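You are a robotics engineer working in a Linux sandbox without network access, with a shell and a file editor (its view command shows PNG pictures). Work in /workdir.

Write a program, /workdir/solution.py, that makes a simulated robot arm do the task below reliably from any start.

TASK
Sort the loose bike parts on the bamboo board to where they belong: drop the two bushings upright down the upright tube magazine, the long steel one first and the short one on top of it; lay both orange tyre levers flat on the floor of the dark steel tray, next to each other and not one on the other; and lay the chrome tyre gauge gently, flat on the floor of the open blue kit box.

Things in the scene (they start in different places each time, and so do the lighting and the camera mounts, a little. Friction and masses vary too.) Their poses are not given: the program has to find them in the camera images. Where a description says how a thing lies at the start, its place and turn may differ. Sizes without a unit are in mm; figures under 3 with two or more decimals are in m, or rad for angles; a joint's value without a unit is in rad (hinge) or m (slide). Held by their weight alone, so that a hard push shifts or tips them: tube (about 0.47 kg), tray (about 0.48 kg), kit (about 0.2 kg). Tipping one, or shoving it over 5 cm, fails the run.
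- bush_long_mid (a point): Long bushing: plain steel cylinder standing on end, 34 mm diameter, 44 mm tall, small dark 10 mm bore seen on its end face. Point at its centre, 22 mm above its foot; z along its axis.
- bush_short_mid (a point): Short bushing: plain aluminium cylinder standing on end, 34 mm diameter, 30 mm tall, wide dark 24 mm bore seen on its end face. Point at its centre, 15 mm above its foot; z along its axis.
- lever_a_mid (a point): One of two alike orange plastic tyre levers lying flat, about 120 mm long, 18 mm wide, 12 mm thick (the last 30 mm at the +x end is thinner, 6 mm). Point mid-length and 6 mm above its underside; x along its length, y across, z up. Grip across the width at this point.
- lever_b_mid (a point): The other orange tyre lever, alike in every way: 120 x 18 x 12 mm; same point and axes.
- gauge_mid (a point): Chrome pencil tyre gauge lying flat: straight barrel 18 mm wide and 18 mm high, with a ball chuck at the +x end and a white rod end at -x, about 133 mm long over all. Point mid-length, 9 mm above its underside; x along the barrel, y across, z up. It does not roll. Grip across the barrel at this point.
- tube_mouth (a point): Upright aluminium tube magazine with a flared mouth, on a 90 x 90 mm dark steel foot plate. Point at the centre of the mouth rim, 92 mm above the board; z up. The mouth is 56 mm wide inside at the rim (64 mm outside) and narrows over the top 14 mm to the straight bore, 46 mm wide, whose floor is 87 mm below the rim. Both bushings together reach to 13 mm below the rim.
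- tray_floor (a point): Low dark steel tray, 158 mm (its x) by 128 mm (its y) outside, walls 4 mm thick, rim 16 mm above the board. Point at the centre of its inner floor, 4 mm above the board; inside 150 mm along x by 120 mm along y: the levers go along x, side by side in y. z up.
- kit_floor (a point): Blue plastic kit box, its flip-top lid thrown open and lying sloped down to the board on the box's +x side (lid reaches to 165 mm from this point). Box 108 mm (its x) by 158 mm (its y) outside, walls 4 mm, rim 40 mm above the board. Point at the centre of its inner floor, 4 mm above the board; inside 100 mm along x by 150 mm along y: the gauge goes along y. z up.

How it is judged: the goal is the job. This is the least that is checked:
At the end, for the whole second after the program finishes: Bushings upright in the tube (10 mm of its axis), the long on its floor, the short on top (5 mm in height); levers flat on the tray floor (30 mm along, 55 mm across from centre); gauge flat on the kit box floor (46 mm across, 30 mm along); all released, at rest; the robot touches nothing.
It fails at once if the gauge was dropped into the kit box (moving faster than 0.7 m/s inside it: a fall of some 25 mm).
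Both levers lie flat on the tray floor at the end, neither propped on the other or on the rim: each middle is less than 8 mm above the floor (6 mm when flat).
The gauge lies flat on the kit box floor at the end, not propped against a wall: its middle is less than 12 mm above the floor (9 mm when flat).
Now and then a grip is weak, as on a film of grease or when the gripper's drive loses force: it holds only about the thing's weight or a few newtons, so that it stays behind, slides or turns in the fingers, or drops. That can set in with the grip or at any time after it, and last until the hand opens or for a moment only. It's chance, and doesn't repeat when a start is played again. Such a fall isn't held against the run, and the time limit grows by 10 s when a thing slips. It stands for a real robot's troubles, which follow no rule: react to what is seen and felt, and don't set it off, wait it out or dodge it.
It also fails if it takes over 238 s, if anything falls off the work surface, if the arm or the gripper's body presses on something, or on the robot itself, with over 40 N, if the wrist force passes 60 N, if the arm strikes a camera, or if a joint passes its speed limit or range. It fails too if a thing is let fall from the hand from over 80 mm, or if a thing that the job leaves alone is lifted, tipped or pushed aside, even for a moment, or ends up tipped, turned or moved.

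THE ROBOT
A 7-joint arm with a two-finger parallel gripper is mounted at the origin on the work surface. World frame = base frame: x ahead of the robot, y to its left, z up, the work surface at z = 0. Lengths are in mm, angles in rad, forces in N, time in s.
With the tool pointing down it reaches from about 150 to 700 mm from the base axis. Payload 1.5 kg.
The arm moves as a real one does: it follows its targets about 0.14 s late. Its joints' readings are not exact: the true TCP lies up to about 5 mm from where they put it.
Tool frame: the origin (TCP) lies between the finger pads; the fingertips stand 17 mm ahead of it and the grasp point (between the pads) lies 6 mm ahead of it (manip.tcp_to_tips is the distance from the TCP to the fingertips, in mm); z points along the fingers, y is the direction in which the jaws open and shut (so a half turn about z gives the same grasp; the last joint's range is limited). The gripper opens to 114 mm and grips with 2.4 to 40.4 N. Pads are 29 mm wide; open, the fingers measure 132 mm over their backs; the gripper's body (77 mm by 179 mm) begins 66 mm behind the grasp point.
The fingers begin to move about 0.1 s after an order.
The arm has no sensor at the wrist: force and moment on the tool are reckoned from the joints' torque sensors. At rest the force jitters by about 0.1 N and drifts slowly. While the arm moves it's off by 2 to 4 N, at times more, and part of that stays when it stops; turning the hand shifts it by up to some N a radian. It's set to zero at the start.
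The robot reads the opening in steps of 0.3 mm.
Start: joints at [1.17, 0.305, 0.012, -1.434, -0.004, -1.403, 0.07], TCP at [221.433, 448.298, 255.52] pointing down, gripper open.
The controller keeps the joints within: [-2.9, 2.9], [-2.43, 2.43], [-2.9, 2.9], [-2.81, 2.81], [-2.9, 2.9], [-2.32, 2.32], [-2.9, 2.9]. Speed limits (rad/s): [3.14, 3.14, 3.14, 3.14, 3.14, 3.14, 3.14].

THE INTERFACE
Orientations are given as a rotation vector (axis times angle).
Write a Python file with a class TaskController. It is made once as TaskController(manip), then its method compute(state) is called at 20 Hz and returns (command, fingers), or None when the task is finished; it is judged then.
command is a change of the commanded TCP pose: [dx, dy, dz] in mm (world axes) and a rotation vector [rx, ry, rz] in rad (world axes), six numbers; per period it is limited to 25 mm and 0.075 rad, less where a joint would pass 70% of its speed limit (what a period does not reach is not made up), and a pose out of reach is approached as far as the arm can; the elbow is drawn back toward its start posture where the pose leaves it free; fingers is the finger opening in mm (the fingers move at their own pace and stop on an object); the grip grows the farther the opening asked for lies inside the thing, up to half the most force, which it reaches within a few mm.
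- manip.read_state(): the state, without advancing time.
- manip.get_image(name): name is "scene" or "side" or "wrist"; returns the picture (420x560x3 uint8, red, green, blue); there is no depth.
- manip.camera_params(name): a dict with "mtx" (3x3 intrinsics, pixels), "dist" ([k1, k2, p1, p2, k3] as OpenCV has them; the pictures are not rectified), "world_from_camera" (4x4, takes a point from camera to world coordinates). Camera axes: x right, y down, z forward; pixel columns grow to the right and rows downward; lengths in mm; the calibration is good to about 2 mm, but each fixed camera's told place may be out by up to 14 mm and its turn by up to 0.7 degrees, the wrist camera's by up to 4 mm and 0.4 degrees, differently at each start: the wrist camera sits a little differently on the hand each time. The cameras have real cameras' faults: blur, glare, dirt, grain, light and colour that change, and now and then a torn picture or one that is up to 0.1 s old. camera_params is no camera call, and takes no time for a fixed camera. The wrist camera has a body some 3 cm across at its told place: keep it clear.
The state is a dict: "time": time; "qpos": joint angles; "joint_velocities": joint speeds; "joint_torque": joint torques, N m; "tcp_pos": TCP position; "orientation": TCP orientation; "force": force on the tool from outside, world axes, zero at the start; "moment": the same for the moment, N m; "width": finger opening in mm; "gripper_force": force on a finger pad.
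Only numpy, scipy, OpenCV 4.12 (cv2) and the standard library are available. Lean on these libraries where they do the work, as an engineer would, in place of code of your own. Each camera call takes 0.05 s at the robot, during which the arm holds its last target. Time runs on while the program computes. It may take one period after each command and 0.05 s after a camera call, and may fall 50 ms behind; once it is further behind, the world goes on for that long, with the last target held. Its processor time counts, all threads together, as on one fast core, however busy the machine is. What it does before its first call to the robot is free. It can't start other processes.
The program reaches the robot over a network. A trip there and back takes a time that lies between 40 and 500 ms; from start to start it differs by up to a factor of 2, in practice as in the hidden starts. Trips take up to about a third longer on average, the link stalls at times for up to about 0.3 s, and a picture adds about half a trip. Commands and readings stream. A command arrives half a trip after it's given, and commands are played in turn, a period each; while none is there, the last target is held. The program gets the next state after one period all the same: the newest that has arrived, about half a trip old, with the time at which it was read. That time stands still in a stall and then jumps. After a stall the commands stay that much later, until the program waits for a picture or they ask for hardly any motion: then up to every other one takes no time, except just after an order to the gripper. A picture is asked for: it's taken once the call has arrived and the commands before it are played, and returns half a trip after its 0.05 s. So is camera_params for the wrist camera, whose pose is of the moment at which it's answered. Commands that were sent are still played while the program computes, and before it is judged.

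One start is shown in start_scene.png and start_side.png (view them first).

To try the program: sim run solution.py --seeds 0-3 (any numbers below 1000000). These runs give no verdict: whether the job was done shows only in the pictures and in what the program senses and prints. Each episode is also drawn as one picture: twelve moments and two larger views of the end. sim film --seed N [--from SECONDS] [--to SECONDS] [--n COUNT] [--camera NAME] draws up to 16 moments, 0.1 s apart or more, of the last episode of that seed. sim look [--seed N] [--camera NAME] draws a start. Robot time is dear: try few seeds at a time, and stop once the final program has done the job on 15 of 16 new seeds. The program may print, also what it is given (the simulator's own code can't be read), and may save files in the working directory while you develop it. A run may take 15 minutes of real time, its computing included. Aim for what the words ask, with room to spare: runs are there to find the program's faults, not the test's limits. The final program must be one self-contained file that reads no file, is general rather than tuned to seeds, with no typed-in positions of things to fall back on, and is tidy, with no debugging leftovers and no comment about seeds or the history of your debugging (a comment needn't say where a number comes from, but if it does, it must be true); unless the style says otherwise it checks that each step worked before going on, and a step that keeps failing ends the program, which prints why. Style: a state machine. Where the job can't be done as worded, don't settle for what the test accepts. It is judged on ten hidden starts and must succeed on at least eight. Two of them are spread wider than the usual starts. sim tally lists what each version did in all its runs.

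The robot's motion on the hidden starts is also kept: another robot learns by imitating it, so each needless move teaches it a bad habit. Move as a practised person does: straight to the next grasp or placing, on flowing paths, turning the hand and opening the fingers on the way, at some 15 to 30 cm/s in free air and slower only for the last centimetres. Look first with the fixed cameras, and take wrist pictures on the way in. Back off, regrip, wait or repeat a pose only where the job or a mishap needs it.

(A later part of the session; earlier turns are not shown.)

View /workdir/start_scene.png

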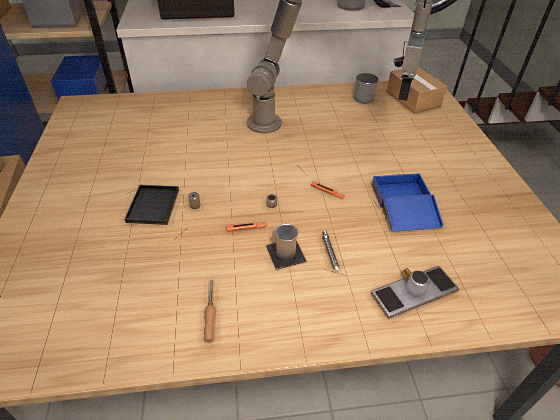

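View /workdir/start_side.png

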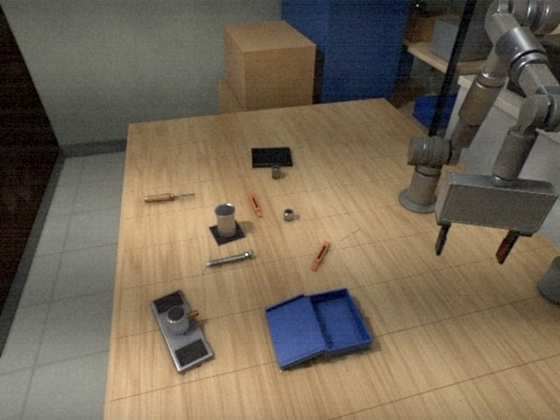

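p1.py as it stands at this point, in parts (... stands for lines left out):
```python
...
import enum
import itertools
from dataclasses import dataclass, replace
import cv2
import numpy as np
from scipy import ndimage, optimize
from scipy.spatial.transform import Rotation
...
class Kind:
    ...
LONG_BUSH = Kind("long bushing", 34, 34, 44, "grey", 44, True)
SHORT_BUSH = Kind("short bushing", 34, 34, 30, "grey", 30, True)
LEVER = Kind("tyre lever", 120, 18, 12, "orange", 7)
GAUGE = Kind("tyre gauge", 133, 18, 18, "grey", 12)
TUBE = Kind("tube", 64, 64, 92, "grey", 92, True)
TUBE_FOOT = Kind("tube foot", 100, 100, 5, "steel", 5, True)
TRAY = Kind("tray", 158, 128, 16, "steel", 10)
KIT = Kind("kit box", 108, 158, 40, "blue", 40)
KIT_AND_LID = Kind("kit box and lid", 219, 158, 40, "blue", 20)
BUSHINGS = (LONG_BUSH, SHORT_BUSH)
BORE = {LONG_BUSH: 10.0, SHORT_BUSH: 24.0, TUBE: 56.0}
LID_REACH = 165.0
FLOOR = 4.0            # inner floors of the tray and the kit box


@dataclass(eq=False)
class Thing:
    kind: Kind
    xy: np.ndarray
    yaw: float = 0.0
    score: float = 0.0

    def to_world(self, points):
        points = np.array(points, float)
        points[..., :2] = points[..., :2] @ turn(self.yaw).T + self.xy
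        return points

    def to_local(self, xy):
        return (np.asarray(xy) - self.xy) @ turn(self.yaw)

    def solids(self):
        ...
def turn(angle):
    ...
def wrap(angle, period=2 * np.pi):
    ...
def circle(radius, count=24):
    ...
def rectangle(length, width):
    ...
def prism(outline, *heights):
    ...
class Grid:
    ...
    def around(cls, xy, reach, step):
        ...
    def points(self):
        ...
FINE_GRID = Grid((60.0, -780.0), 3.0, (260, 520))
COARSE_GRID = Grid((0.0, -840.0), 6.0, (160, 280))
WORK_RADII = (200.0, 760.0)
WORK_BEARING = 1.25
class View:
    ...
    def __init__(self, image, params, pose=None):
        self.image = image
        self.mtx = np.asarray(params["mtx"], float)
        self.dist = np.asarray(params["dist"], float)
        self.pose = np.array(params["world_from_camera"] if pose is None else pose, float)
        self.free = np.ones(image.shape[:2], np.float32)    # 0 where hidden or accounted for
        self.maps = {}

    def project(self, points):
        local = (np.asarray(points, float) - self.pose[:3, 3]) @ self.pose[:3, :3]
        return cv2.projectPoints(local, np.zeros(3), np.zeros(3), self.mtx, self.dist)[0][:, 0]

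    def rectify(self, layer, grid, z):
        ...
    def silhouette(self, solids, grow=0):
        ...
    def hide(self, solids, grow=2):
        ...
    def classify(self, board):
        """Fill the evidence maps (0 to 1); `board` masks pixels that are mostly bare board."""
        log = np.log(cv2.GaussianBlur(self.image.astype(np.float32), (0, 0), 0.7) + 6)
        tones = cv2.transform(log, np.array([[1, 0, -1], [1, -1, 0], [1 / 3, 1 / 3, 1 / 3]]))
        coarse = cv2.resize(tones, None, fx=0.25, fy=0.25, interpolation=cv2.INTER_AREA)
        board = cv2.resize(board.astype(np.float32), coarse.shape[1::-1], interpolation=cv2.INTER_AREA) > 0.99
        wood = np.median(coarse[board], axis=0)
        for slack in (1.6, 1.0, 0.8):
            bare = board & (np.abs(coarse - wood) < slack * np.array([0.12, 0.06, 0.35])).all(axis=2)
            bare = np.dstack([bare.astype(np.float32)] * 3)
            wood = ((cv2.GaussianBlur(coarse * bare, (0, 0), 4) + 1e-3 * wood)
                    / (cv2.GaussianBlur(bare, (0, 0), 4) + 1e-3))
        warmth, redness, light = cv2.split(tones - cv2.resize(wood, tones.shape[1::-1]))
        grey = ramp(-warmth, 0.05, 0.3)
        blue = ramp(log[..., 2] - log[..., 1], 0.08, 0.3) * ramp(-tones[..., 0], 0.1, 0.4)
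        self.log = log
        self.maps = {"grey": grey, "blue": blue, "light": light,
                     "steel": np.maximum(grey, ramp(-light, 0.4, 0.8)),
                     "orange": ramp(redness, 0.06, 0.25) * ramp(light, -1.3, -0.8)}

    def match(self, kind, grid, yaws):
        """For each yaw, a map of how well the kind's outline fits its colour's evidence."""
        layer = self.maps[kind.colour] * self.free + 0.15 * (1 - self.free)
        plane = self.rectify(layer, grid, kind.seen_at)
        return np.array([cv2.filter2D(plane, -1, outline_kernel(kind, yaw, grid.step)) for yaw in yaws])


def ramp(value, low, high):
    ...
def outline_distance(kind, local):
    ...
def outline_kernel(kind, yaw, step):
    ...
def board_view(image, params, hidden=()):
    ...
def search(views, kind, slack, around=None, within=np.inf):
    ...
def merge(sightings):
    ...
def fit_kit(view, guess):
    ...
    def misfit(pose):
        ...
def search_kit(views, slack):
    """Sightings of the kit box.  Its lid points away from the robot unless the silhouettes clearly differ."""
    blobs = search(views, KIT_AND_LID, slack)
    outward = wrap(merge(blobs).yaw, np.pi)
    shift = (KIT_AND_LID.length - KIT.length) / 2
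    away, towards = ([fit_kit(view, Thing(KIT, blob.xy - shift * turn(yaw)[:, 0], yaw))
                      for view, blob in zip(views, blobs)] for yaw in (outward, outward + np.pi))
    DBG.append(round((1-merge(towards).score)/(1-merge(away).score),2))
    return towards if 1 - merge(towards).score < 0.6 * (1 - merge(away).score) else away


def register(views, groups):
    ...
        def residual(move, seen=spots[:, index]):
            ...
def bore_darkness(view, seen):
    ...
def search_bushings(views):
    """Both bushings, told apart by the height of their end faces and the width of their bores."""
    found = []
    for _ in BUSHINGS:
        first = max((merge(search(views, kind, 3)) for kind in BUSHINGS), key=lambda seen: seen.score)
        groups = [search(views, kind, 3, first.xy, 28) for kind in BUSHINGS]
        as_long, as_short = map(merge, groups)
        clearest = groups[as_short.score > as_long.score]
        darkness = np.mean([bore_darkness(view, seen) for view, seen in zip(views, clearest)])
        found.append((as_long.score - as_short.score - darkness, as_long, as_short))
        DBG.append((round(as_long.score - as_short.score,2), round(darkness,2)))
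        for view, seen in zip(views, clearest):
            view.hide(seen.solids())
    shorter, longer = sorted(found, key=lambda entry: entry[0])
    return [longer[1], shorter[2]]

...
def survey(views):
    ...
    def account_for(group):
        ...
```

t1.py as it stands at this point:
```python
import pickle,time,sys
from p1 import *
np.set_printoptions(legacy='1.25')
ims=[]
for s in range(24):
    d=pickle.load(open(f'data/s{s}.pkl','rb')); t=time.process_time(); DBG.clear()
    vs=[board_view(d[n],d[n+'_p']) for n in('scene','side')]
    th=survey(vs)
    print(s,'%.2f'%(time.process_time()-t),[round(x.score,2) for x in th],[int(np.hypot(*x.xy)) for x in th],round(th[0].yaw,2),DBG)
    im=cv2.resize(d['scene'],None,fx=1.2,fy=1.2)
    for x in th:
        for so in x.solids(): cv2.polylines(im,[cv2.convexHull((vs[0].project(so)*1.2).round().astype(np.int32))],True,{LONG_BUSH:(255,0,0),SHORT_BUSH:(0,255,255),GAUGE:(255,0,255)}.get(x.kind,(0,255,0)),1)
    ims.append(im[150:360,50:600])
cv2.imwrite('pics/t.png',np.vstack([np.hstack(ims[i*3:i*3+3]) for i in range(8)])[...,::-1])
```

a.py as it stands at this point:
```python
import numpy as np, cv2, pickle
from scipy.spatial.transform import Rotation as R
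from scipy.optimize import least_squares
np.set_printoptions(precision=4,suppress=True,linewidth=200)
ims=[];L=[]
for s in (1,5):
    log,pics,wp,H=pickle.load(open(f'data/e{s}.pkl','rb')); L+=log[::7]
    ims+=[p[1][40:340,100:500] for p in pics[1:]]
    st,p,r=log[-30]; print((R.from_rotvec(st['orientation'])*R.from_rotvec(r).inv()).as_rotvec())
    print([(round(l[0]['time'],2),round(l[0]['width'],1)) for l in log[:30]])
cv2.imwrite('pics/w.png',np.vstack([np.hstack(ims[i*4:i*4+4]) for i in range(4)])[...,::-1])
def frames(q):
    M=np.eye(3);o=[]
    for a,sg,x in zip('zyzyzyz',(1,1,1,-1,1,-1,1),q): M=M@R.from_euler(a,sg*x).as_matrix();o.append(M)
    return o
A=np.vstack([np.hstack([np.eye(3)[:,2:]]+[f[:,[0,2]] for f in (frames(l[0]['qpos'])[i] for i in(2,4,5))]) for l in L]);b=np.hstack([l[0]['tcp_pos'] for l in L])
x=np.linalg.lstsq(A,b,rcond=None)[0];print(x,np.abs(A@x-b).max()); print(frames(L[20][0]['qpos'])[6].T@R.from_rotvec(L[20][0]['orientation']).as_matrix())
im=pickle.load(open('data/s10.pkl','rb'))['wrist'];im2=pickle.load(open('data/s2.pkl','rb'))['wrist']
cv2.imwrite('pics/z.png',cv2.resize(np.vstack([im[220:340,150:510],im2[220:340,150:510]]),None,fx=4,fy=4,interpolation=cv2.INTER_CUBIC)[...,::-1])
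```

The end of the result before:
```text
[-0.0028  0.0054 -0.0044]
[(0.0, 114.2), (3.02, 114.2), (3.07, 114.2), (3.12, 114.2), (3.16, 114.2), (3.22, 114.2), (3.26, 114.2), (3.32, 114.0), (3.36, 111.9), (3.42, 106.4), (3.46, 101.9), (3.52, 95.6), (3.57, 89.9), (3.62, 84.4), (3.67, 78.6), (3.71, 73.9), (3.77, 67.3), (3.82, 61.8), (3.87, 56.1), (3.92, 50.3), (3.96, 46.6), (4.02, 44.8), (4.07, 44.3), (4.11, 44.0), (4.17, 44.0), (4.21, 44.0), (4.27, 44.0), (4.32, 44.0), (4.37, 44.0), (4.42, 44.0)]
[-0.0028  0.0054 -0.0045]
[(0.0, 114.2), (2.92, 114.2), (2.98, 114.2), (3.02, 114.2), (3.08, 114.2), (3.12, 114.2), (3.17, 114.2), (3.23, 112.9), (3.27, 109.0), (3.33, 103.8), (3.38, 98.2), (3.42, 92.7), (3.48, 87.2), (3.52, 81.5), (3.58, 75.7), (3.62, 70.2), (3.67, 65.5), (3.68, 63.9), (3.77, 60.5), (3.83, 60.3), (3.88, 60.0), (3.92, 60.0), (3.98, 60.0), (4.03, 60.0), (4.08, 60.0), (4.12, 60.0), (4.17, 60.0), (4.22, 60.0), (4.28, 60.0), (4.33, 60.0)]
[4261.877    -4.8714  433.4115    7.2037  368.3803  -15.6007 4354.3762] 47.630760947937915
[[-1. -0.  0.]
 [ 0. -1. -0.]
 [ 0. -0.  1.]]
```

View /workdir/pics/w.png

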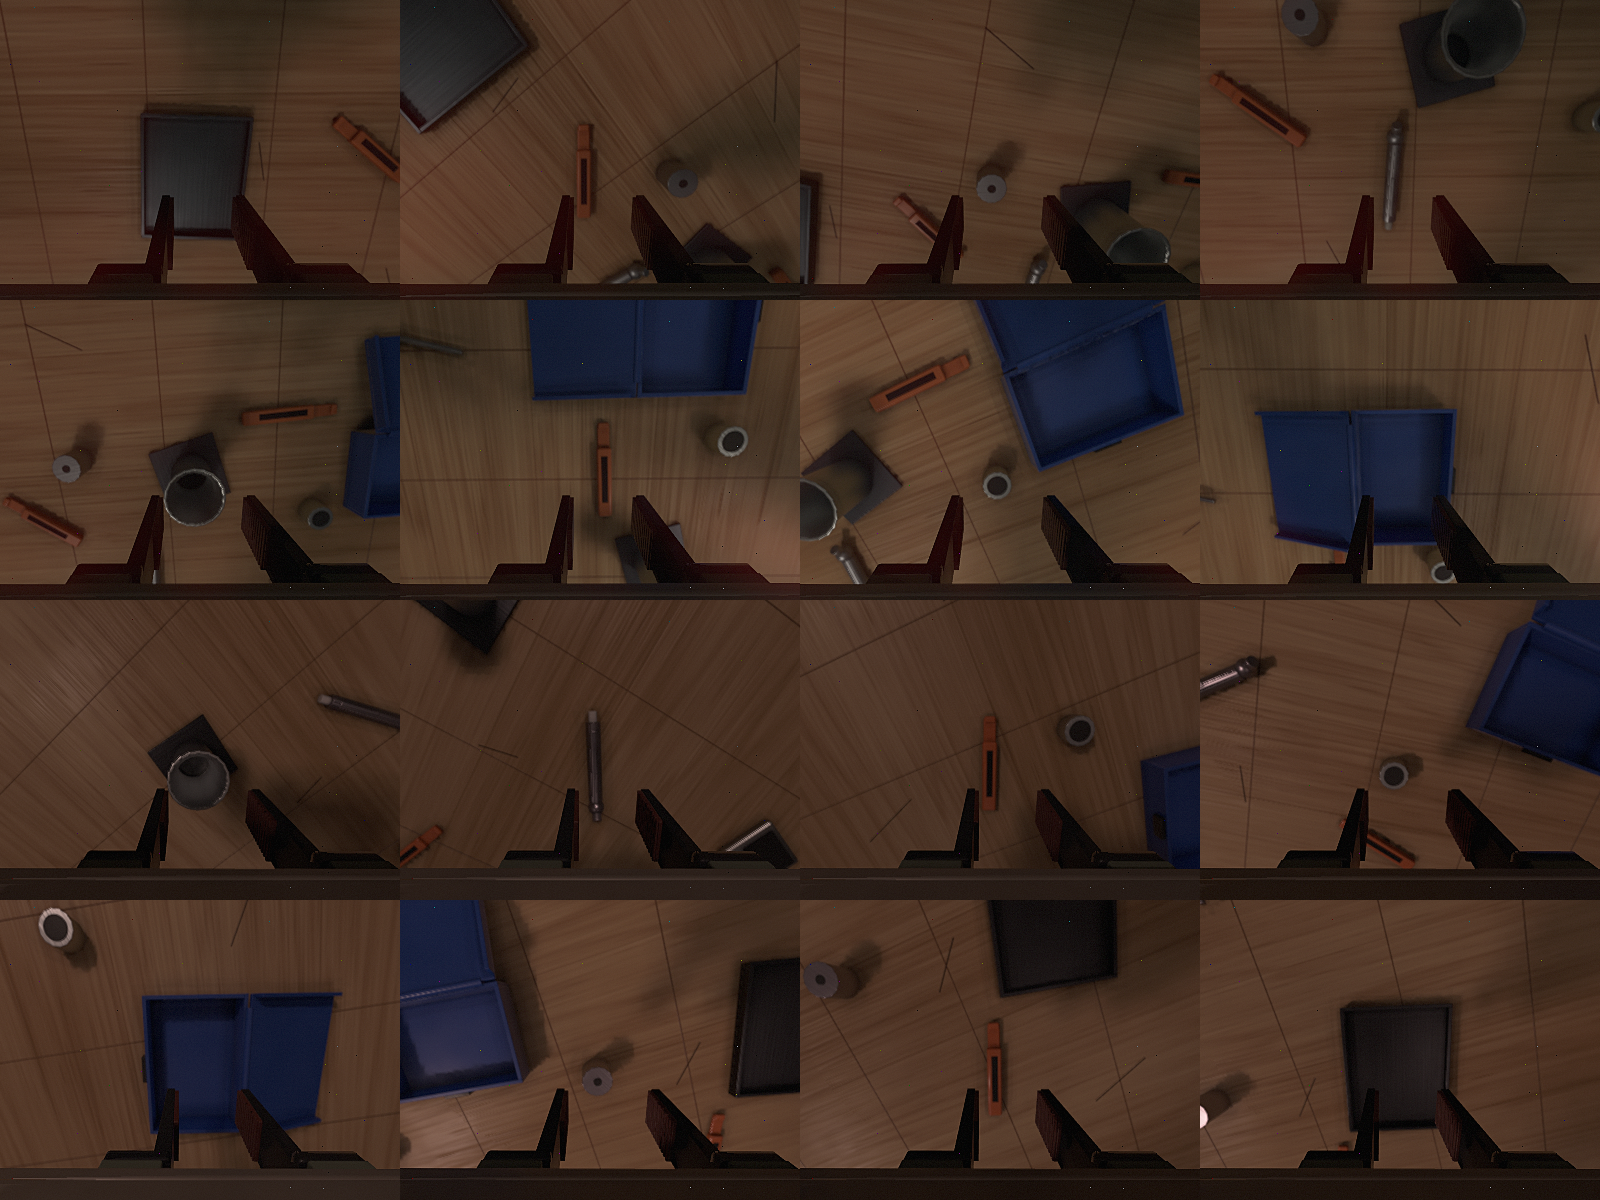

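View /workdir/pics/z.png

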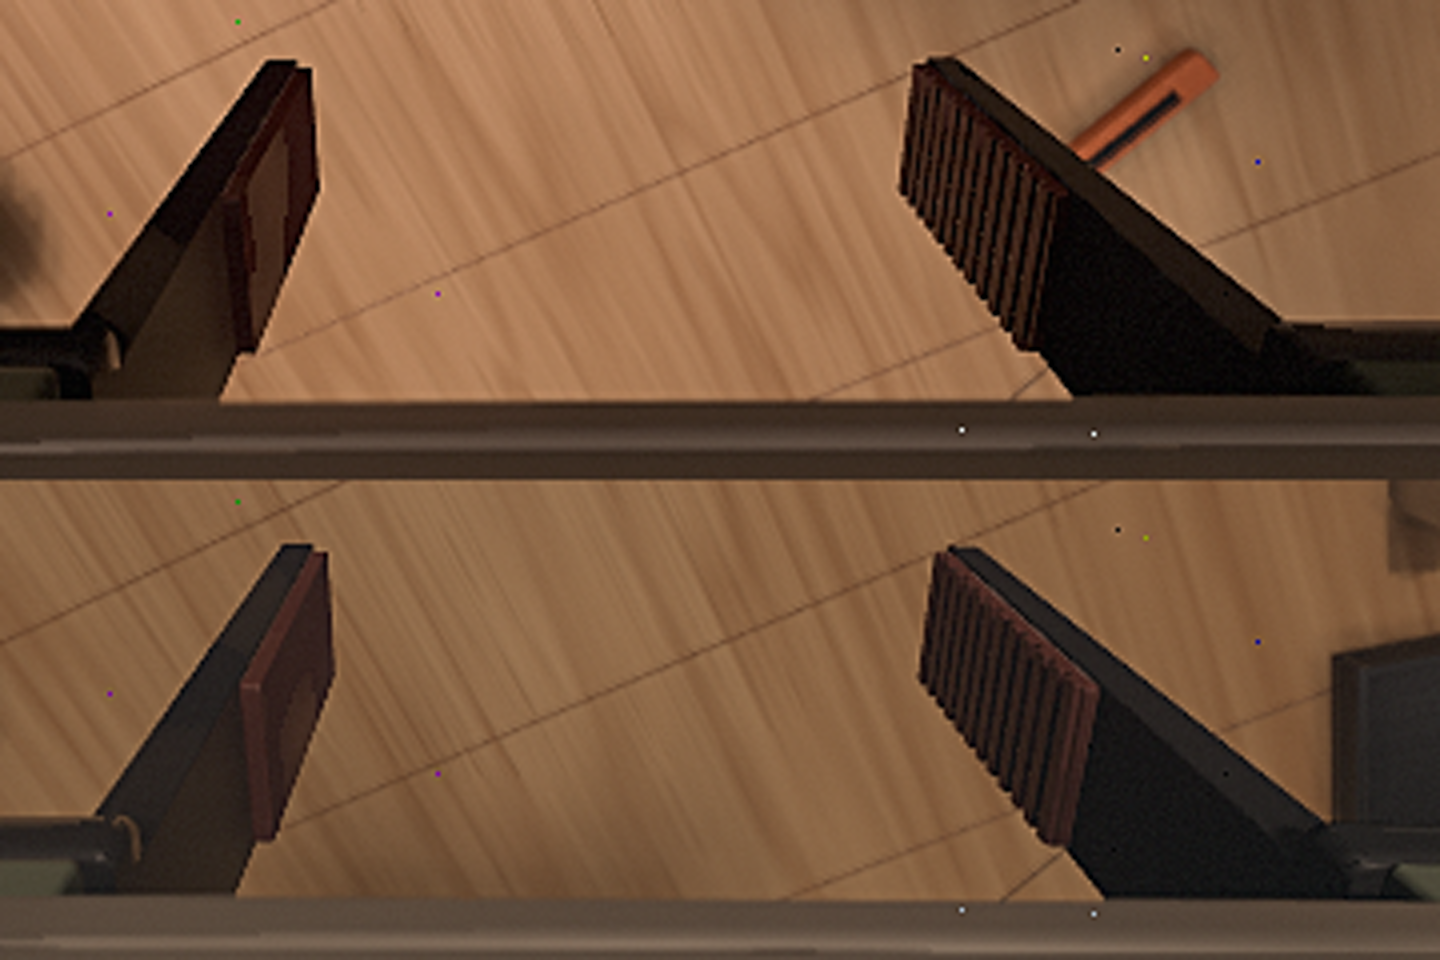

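```bash
cd /workdir; python3 - <<'E'
import re
s=open('p1.py').read()
s='\n'.join(l for l in s.split('\n') if 'DBG.append' not in l).replace('DBG=[]','')
s=s.replace('''        return cv2.projectPoints(local, np.zeros(3), np.zeros(3), self.mtx, self.dist)[0][:, 0]
''','''        x, y = local[..., 0] / local[..., 2], local[..., 1] / local[..., 2]
        if self.dist.any():    # as cv2.projectPoints, which is too slow here for its Jacobian
            k1, k2, p1, p2, k3 = self.dist
            r2 = x * x + y * y
            scale = 1 + r2 * (k1 + r2 * (k2 + r2 * k3)) + 2 * (p1 * y + p2 * x)
            x, y = x * scale + p2 * r2, y * scale + p1 * r2
        return np.stack([x, y], axis=-1) * np.diag(self.mtx)[:2] + self.mtx[:2, 2]

    def sample(self, layer, points):
        """The picture layer's values at rows of world points."""
        return cv2.remap(layer, self.project(points).astype(np.float32), None, cv2.INTER_LINEAR)
''')
s=s.replace('''        self.maps = {}
''','''        self.log = np.log(cv2.GaussianBlur(image.astype(np.float32), (0, 0), 0.7) + 6)
        self.maps = {}
''').replace('''        log = np.log(cv2.GaussianBlur(self.image.astype(np.float32), (0, 0), 0.7) + 6)
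''','''        log = self.log
''').replace("        self.log = log\n","").replace("        self.image = image\n","")
s=s.replace('''    score: float = 0.0

''','''    score: float = 0.0
    base: float = 0.0  # height of what it rests on

''').replace('''+ self.xy
        return points''','''+ self.xy
        points[..., 2] += self.base
        return points''')
s=s.replace("def match(self, kind, grid, yaws):","def match(self, kind, grid, yaws, base=0.0):").replace("self.rectify(layer, grid, kind.seen_at)","self.rectify(layer, grid, base + kind.seen_at)")
s=s.replace('''{"grey": grey, "blue"''','''{"grey": grey * ramp(tones[..., 0], -0.7, -0.35), "blue"''')
open('p1.py','w').write(s)
E
cat > p2.py <<'E'


# ---------------------------------------------------------------------------- wrist camera

TIPS = 17.0            # fingertips ahead of the TCP
PAD_HALF = 13.0        # half the width of a pad's face
FINGER = 9.0           # thickness of a finger
BODY_HALF = (38.5, 89.5)
BODY_BACK = 60.0       # the gripper's body begins this far behind the TCP


def transform(pose, points):
    return np.asarray(points, float) @ pose[:3, :3].T + pose[:3, 3]


def edge(start, end, normal, count):
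    """Points along a straight edge, each with the edge's outward normal."""
    return np.column_stack([np.linspace(start, end, count), np.tile(normal, (count, 1))])


def ring(radius, z, count):
    return np.column_stack([prism(circle(radius, count), z), prism(circle(1, count), 0)])


def edge_model(kind):
    """The edges by which a thing shows from above, in its own frame."""
    if kind.round:
        return np.vstack([ring(kind.width / 2, kind.height, 48), ring(BORE[kind] / 2, kind.height, 24)])
    x, y = kind.length / 2, kind.width / 2
    z = kind.height if kind in (TRAY, KIT) else max(kind.height / 2, 8)
    along, across = (24, 8) if kind in (LEVER, GAUGE) else (20, 20)
    inset = 0.4 if kind in (LEVER, GAUGE) else 0.9
    return np.vstack([part for s in (-1, 1) for part in (
        edge((-0.9 * x, s * y, z), (0.9 * x, s * y, z), (0, s, 0), along),
        edge((s * x, -inset * y, z), (s * x, inset * y, z), (s, 0, 0), across))])


def edge_scores(view, model, rotations, shifts):
    """For each pose of an edge model, the mean contrast (0 to 1) across its visible edges."""
    rotations = np.swapaxes(rotations, -1, -2)
    points = model[:, :3] @ rotations + shifts[:, None]
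    normals = model[:, 3:] @ rotations
    step = np.linalg.norm(view.sample(view.log, points + normals) - view.sample(view.log, points - normals), axis=2)
    visible = view.sample(view.free, points)
    return (visible * step / (step + 0.4)).sum(axis=1) / np.maximum(visible.sum(axis=1), 0.35 * len(model))


def climb(scores, start, spans, counts):
    """Maximise a batch score by a grid search that is then narrowed; gives (best, its score)."""
    best, spans = np.array(start, float), np.array(spans, float)
    for _ in range(4):
        axes = [np.linspace(-span, span, count if span else 1) for span, count in zip(spans, counts)]
        trials = best + np.stack(np.meshgrid(*axes), axis=-1).reshape(-1, len(best))
        values = scores(trials)
        best = trials[np.argmax(values)]
        spans, counts = spans / (np.array(counts) - 1), [3] * len(best)
    return best, float(values.max())


def calibrate_mount(view, width):
    """How far the wrist camera sits from its told place, from the fingers' outlines.

    The view's pose is the camera's in the tool frame.  Gives (shift, contrast of the fit).
    """
    model = np.vstack([part for s in (-1, 1) for y in [s * width / 2] for part in (
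        edge((-11, y, TIPS), (11, y, TIPS), (0, -s, 0), 14),
        edge((-PAD_HALF, y, TIPS - 3), (-PAD_HALF, y, -25), (-0.7, -0.7 * s, 0), 14),
        edge((PAD_HALF + 1, y + 3 * s, TIPS), (PAD_HALF + 1, y + 7 * s, TIPS), (1, 0, 0), 6))])

    def darker_inside(shifts):
        points = model[:, :3] - shifts[:, None]
        step = (view.sample(view.log, points + 0.7 * model[:, 3:]), view.sample(view.log, points - 0.7 * model[:, 3:]))
        step = (np.exp(step[0]) - np.exp(step[1])).mean(axis=2) / brightness
        return np.tanh(step).mean(axis=1)

    brightness = np.exp(view.log[:len(view.log) // 2].mean())
    return climb(darker_inside, np.zeros(3), (6, 6, 6), (13, 13, 7))


def hand_solids(width):
    """What the fingers and the gripper's body hide from the wrist camera, in the tool frame."""
    fingers = [prism(rectangle(30, FINGER) + (0, s * (width + FINGER) / 2), TIPS, -BODY_BACK) for s in (-1, 1)]
    return fingers + [prism(rectangle(36, 300), -BODY_BACK, -120)]


def wrist_view(image, params, tool, mount, width):
    view = View(image, params, tool @ mount)
    view.hide([transform(tool, solid) for solid in hand_solids(width)])
    wood_like = (view.log[..., 0] > view.log[..., 2]) & (view.free > 0)
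    brightness = view.log[..., 0]
    view.classify(wood_like & (brightness > np.percentile(brightness[::4, ::4], 85) - 0.7))
    return view


def edge_match(view, kind, grid, yaws, base):
    """For each yaw, a map of how well the picture's edges line up with the kind's."""
    model = edge_model(kind)
    z = base + model[0, 2]
    plane = view.rectify(view.log, grid, z)
    gx, gy = (cv2.Sobel(plane, -1, *order, scale=0.25) for order in ((1, 0), (0, 1)))
    weight = cv2.erode(view.rectify(view.free, grid, z), None) / ((gx * gx + gy * gy).sum(axis=2) + 0.08)
    doubled = [cv2.GaussianBlur(weight * part.sum(axis=2), (0, 0), 0.7) for part in (gx * gx - gy * gy, 2 * gx * gy)]
    half = int(np.linalg.norm(model[:, :2], axis=1).max() / grid.step) + 1
    maps = []
    for yaw in yaws:
        columns, rows = (np.round(model[:, :2] @ turn(yaw).T / grid.step).astype(int) + half).T
        angles = 2 * (np.arctan2(model[:, 4], model[:, 3]) + yaw)
        kernels = np.zeros((2, 2 * half + 1, 2 * half + 1), np.float32)
        for kernel, values in zip(kernels, (np.cos(angles), np.sin(angles))):
            np.add.at(kernel, (rows, columns), values / len(model))
        maps.append(sum(cv2.filter2D(part, -1, kernel) for part, kernel in zip(doubled, kernels)))
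    return np.array(maps)


def locate(view, guess, within=32.0, swing=0.3):
    """Find a thing near a guess in a wrist view; its score is edge contrast plus colour fit."""
    kind = guess.kind
    yaws = [0.0] if kind.round else guess.yaw + np.linspace(-swing, swing, 1 + 2 * round(swing / 0.075))
    step = 1.0 if kind in BUSHINGS else 2.0 if kind.width < 110 else 3.0
    grid = Grid.around(guess.xy, within + max(kind.length, kind.width) * 0.6 + 15, step)
    points = grid.points()
    colour = view.match(kind, grid, yaws, guess.base)
    joint = (colour + edge_match(view, kind, grid, yaws, guess.base)
             - 9 * (np.linalg.norm(points - guess.xy, axis=2) > within))
    peak = np.unravel_index(np.argmax(joint), joint.shape)
    model = edge_model(kind)

    def scores(poses):
        shifts = np.column_stack([poses[:, :2], np.full(len(poses), guess.base)])
        return edge_scores(view, model, Rotation.from_euler("z", poses[:, 2:]).as_matrix(), shifts)

    pose, contrast = climb(scores, (*points[peak[1:]], yaws[peak[0]]),
                           (step + 0.5, step + 0.5, 0 if kind.round else 0.05), (5, 5, 5))
    DBG.append((round(contrast,2),round(float(colour[peak]),2),round(float(joint[peak]-colour[peak]),2)))
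    return Thing(kind, pose[:2], pose[2], contrast + float(colour[peak]), guess.base)
DBG=[]
E
cat > t2.py <<'E'
import pickle,time,sys
exec(open('p1.py').read()+open('p2.py').read())
np.set_printoptions(legacy='1.25',precision=1,suppress=True,linewidth=200)
def tool(st):
    T=np.eye(4);T[:3,:3]=Rotation.from_rotvec(st['orientation']).as_matrix();T[:3,3]=st['tcp_pos'];return T
S=[]
for s in range(24):
    d=pickle.load(open(f'data/s{s}.pkl','rb')); H=np.linalg.inv(tool(d['st']))@d['wrist_p']['world_from_camera']
    sh,c=calibrate_mount(View(d['wrist'],d['wrist_p'],H),d['st']['width']); S.append(sh); print(s,sh,round(c,2),end=' | ')
print(np.mean(S,0),np.std(S,0))
ims=[]
K={k.name:k for k in (LONG_BUSH,SHORT_BUSH,LEVER,GAUGE,TUBE,TRAY,KIT)}
for s in (1,5):
    log,pics,wp,H=pickle.load(open(f'data/e{s}.pkl','rb'))
    print([calibrate_mount(View(p[1],wp,H),p[2]['width'])[0] for p in pics])
    H[:3,3]+=calibrate_mount(View(pics[0][1],wp,H),pics[0][2]['width'])[0]
    vs=[];fs=[]
    for t,im,st in pics[1:]:
        t0=time.process_time()
        v=wrist_view(im,wp,tool(st),H,st['width']); f=locate(v,Thing(K[t[0]],t[1],t[2])); vs.append(v); fs.append(f)
        print(t[0],f.xy-t[1],round(f.yaw-t[2],2),DBG[-1],round(time.process_time()-t0,3))
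        if f.kind in BUSHINGS: locate(v,replace(f,kind=BUSHINGS[f.kind is LONG_BUSH])); print('  other',DBG[-1])
        o=cv2.resize(np.clip(im*2.,0,255).astype(np.uint8),None,fx=2,fy=2,interpolation=cv2.INTER_CUBIC)
        for u in v.project(f.to_world(edge_model(f.kind)[:,:3])): cv2.circle(o,tuple((u*2+.5).round().astype(int)),1,(0,255,0),-1)
        ims.append(o[240:600,390:790])
    for f in fs:
        if f.kind.round: print(f.kind.name,[g.xy-f.xy for g in (locate(v,f) for v in vs) if g.score>.8])
cv2.imwrite('pics/w.png',np.vstack([np.hstack(ims[i*4:i*4+4]) for i in range(4)])[...,::-1])
t=np.array([l[0]['time'] for l in log]);
for l in log[-125:-72]: print('%.2f %.1f %.1f'%(l[0]['time'],l[1][2],l[0]['tcp_pos'][2]),end=' | ')
E
OPENBLAS_NUM_THREADS=1 python3 t2.py
```

View /workdir/pics/w.png

```text
0 [ 2.8 -1.5  1.5] 0.49 | 1 [2.1 2.4 1. ] 0.57 | 2 [ 3.6 -1.   0. ] 0.46 | 3 [ 0.2 -0.4  2. ] 0.56 | 4 [-0.4 -0.5 -2.8] 0.63 | 5 [-2.2 -1.4 -1.2] 0.48 | 6 [ 0.6 -1.6  3.2] 0.64 | 7 [0.6 0.6 1.5] 0.51 | 8 [1.4 0.9 1.2] 0.52 | 9 [ 0.4 -2.   1.2] 0.36 | 10 [ 3.   2.2 -1.5] 0.6 | 11 [ 3.6 -1.6 -0.5] 0.69 | 12 [-0.8  0.   2.8] 0.52 | 13 [ 0.8 -2.5  2.5] 0.54 | 14 [ 2.1 -1.2  1. ] 0.5 | 15 [0.1 3.4 3. ] 0.55 | 16 [2.9 0.2 3. ] 0.44 | 17 [-1.9  0.2  3.2] 0.49 | 18 [ 3.  -0.9  2.8] 0.43 | 19 [1.8 1.8 0.5] 0.48 | 20 [ 0.4 -0.5  1.8] 0.66 | 21 [-0.6 -0.6  1.8] 0.5 | 22 [ 1.9 -1.  -0.8] 0.48 | 23 [ 1.6 -0.8  4. ] 0.54 | [ 1.1 -0.2  1.3] [1.6 1.5 1.7]
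[array([2.1, 2.4, 1. ]), array([2.2, 2.4, 0.8]), array([2.4, 2.2, 0.2]), array([2.2, 2.4, 0.8]), array([2.4, 2.4, 0.2]), array([2.4, 2.2, 0.2]), array([1.4, 2.6, 2.8]), array([2.2, 2.4, 0.8]), array([1.5, 2.6, 2.5])]
tray [-3.8 -5.6] -0.04 (0.47, 0.81, 0.58) 0.05
tyre lever [-4.6 -1. ] 0.03 (0.43, 0.82, 0.41) 0.054
long bushing [-7.   0.2] 0.0 (0.54, 0.93, 0.57) 0.024
  other (0.36, 0.96, 0.37)
tyre gauge [-12.   -3.7] -0.06 (0.44, 0.69, 0.46) 0.056
tube [-7.8  1.6] 0.0 (0.55, 0.63, 0.52) 0.021
tyre lever [-9.6 -2.2] 0.05 (0.39, 0.72, 0.53) 0.053
short bushing [-8.9 -0.8] 0.0 (0.6, 0.96, 0.68) 0.023
  other (0.3, 0.87, 0.27)
kit box [-3.4  2.4] 0.01 (0.52, 0.55, 0.49) 0.052
long bushing [array([-1.9,  1.1]), array([0., 0.]), array([-3.7, -2.5]), array([-1., -2.]), array([-0.6, -4. ])]
tube [array([-0.3,  2.9]), array([-5.6,  1.4]), array([0., 0.]), array([-2. , -4.8])]
short bushing [array([-1.6,  3.2]), array([1.1, 2.6]), array([ 2.6, -0.4]), array([0., 0.])]
[array([-2.2, -1.4, -1.2]), array([-1.8, -1.4, -1.5]), array([-1.6, -1.4, -1.8]), array([-2.1, -1.4, -1.5]), array([-1.9, -1.2, -1. ]), array([-2.4, -1.4,  0.2]), array([-1.9, -1.2, -1. ]), array([-2.1, -1.2, -0.5]), array([-1.2, -1.4,  3.2])]
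tube [1.5 1.8] 0.0 (0.58, 0.61, 0.59) 0.015
tyre gauge [  5.7 -15.1] 0.04 (0.51, 0.68, 0.56) 0.048
tyre lever [-4.9  2.3] -0.03 (0.44, 0.77, 0.54) 0.049
short bushing [-1.7  0. ] 0.0 (0.59, 0.95, 0.68) 0.016
  other (0.31, 0.87, 0.28)
kit box [2.8 2.1] 0.03 (0.51, 0.66, 0.58) 0.041
long bushing [-2.7  1.3] 0.0 (0.49, 0.94, 0.49) 0.015
  other (0.32, 0.98, 0.28)
tyre lever [-2.   2.9] 0.01 (0.43, 0.73, 0.51) 0.046
tray [ 0.2 -3.7] 0.03 (0.53, 0.82, 0.64) 0.054
tube [array([0., 0.])]
short bushing [array([-3.8,  1. ]), array([0., 0.]), array([-0.1,  0.9])]
long bushing [array([-1.3,  3.2]), array([0., 0.]), array([-2.2, -1.7]), array([ 0.6, -3.1])]
22.43 135.0 131.9 | 22.48 135.0 132.1 | 22.52 135.0 132.3 | 22.57 135.0 132.5 | 22.62 135.0 132.7 | 22.68 135.0 132.9 | 22.73 135.0 133.0 | 22.77 135.0 133.2 | 22.82 135.0 133.4 | 22.88 135.0 133.6 | 22.93 135.0 133.7 | 22.98 135.0 133.9 | 23.02 135.0 134.0 | 23.07 135.0 134.2 | 23.12 135.0 134.3 | 23.18 135.0 134.5 | 23.23 135.0 134.6 | 23.27 135.0 134.7 | 23.32 135.0 134.9 | 23.38 135.0 135.0 | 23.43 135.0 135.1 | 23.48 135.0 135.2 | 23.52 135.0 135.2 | 23.57 135.0 135.3 | 23.62 135.0 135.4 | 23.68 135.0 135.4 | 23.73 135.0 135.5 | 23.77 132.9 135.5 | 23.82 127.0 135.5 | 23.88 118.1 135.5 | 23.93 107.0 135.5 | 23.98 94.4 135.5 | 24.02 81.0 135.4 | 24.07 67.6 135.3 | 24.12 55.0 134.3 | 24.18 43.9 131.9 | 24.23 35.0 126.9 | 24.27 29.1 119.1 | 24.32 27.0 109.2 | 24.38 27.0 97.6 | 24.43 27.0 85.2 | 24.48 27.0 72.7 | 24.52 27.0 60.7 | 24.57 27.0 50.1 | 24.62 27.0 41.6 | 24.68 27.0 35.8 | 24.73 27.0 32.4 | 24.77 26.8 30.5 | 24.82 26.5 29.5 | 24.88 26.2 28.9 | 24.93 26.0 28.5 | 24.98 25.8 28.2 | 25.02 25.5 28.0 |
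```

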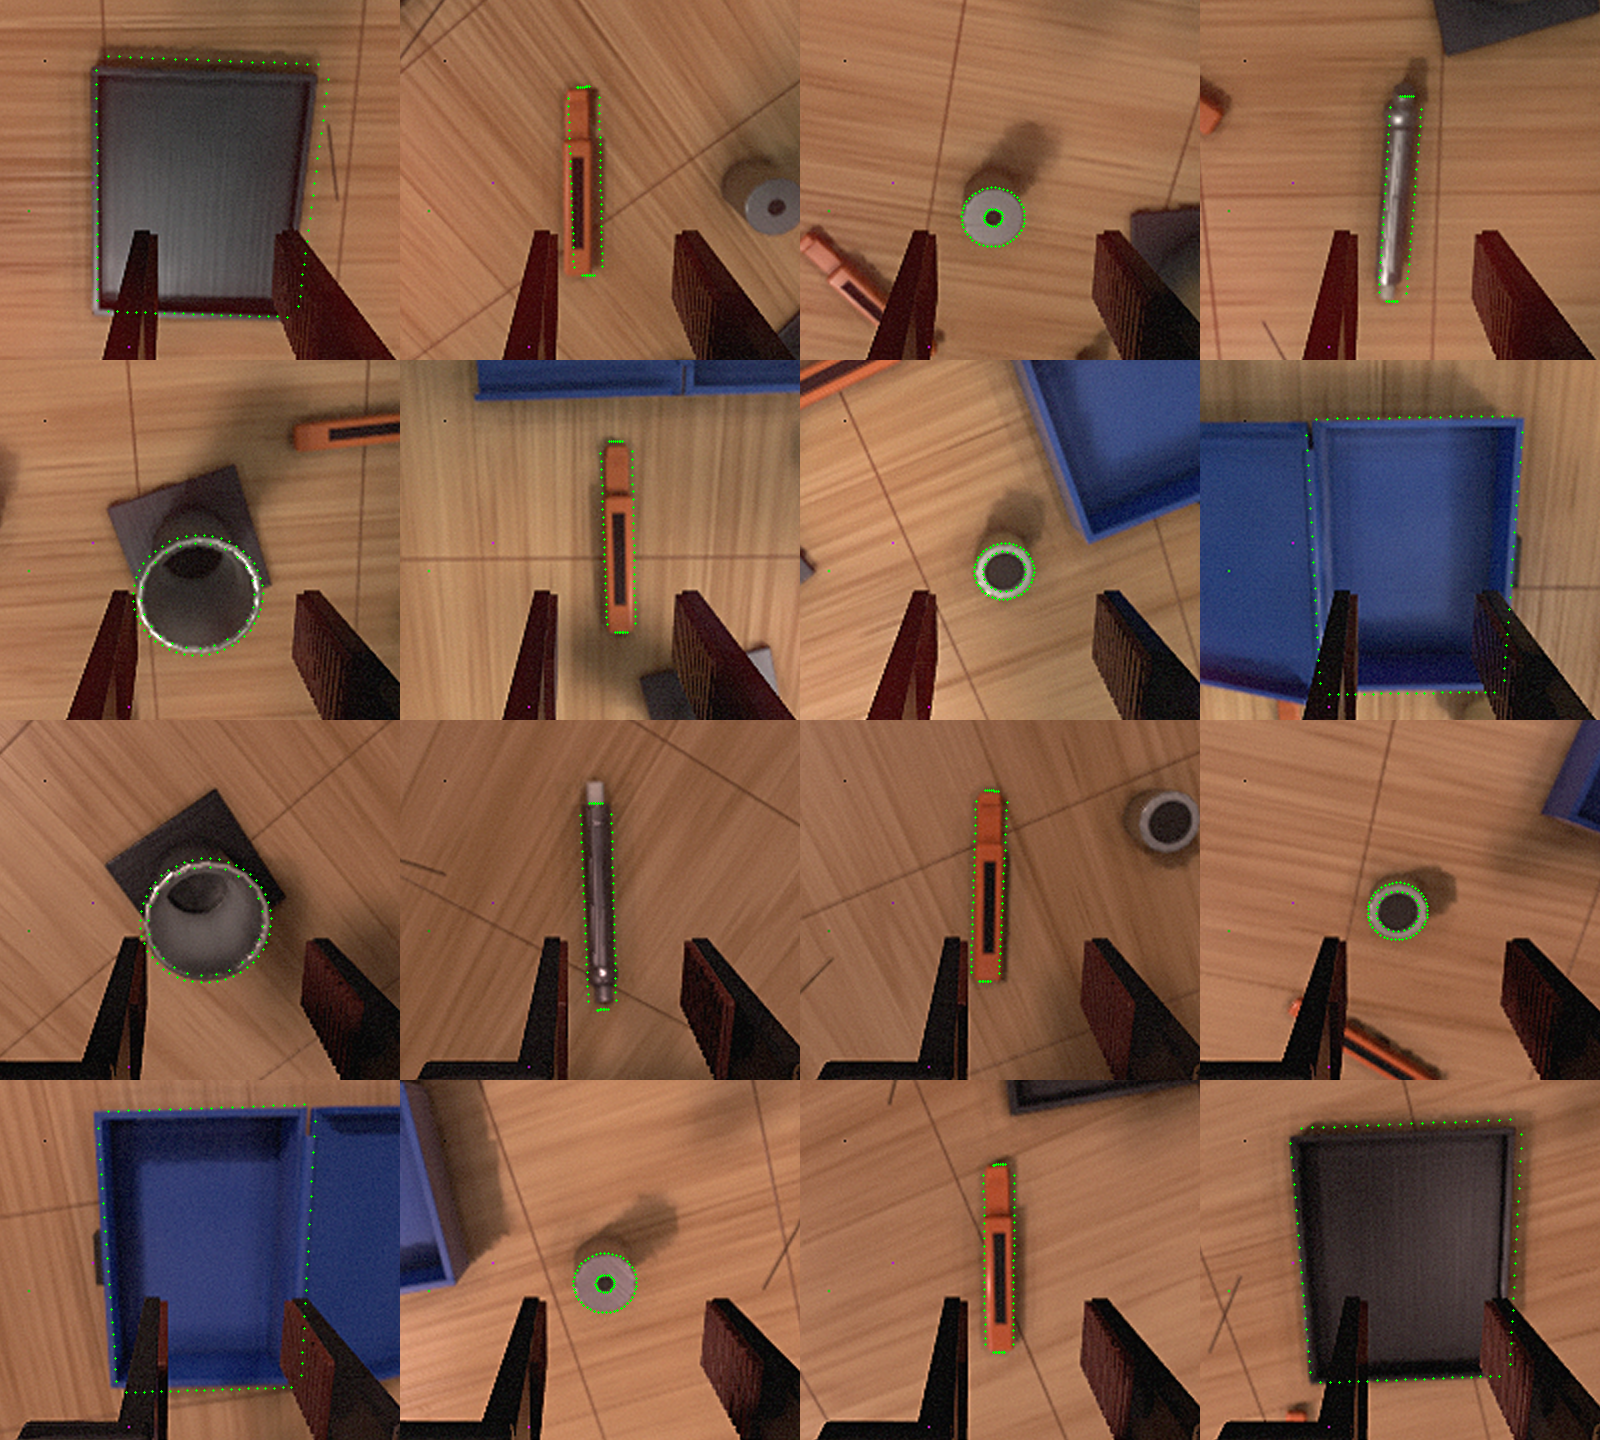

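```bash
cd /workdir; cat > t3.py <<'E'
exec(open('t2.py').read().split('S=[]')[0])
K={k.name:k for k in (LONG_BUSH,SHORT_BUSH,LEVER,GAUGE,TUBE,TRAY,KIT)}
ims=[]
for s in (1,5):
    log,pics,wp,H=pickle.load(open(f'data/e{s}.pkl','rb'))
    H[:3,3]+=calibrate_mount(View(pics[0][1],wp,H),pics[0][2]['width'])[0]
    for t,im,st in pics[1:]:
        v=wrist_view(im,wp,tool(st),H,st['width']); f=locate(v,Thing(K[t[0]],t[1],t[2]))
        if f.kind in(GAUGE,LEVER):
            X,Y=np.meshgrid(np.arange(-90,90,.125),np.arange(-16,16,.125))
            o=np.clip(v.sample(im,f.to_world(np.dstack([X,Y,0*X+9])))*2.2,0,255).astype(np.uint8)
            o[:8,::80]=255;o[:20,720]=255; ims.append(o)
        if f.kind is TUBE:
            r=np.arange(24,37,.5);P=np.array([prism(circle(x,60),92) for x in r]); print(list(zip(r,v.sample(im,f.to_world(P))[...,2].mean(1).round())))
cv2.imwrite('pics/w.png',np.vstack(ims)[...,::-1])
E
python3 t3.py
```

View /workdir/pics/w.png

```text
[(24.0, 22.0), (24.5, 22.0), (25.0, 22.0), (25.5, 23.0), (26.0, 24.0), (26.5, 26.0), (27.0, 30.0), (27.5, 38.0), (28.0, 50.0), (28.5, 64.0), (29.0, 76.0), (29.5, 76.0), (30.0, 64.0), (30.5, 51.0), (31.0, 40.0), (31.5, 32.0), (32.0, 29.0), (32.5, 28.0), (33.0, 29.0), (33.5, 29.0), (34.0, 30.0), (34.5, 30.0), (35.0, 30.0), (35.5, 30.0), (36.0, 29.0), (36.5, 29.0)]
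[(24.0, 26.0), (24.5, 26.0), (25.0, 26.0), (25.5, 26.0), (26.0, 27.0), (26.5, 27.0), (27.0, 28.0), (27.5, 32.0), (28.0, 38.0), (28.5, 45.0), (29.0, 52.0), (29.5, 52.0), (30.0, 45.0), (30.5, 36.0), (31.0, 29.0), (31.5, 24.0), (32.0, 22.0), (32.5, 21.0), (33.0, 21.0), (33.5, 21.0), (34.0, 21.0), (34.5, 21.0), (35.0, 21.0), (35.5, 21.0), (36.0, 21.0), (36.5, 21.0)]
```

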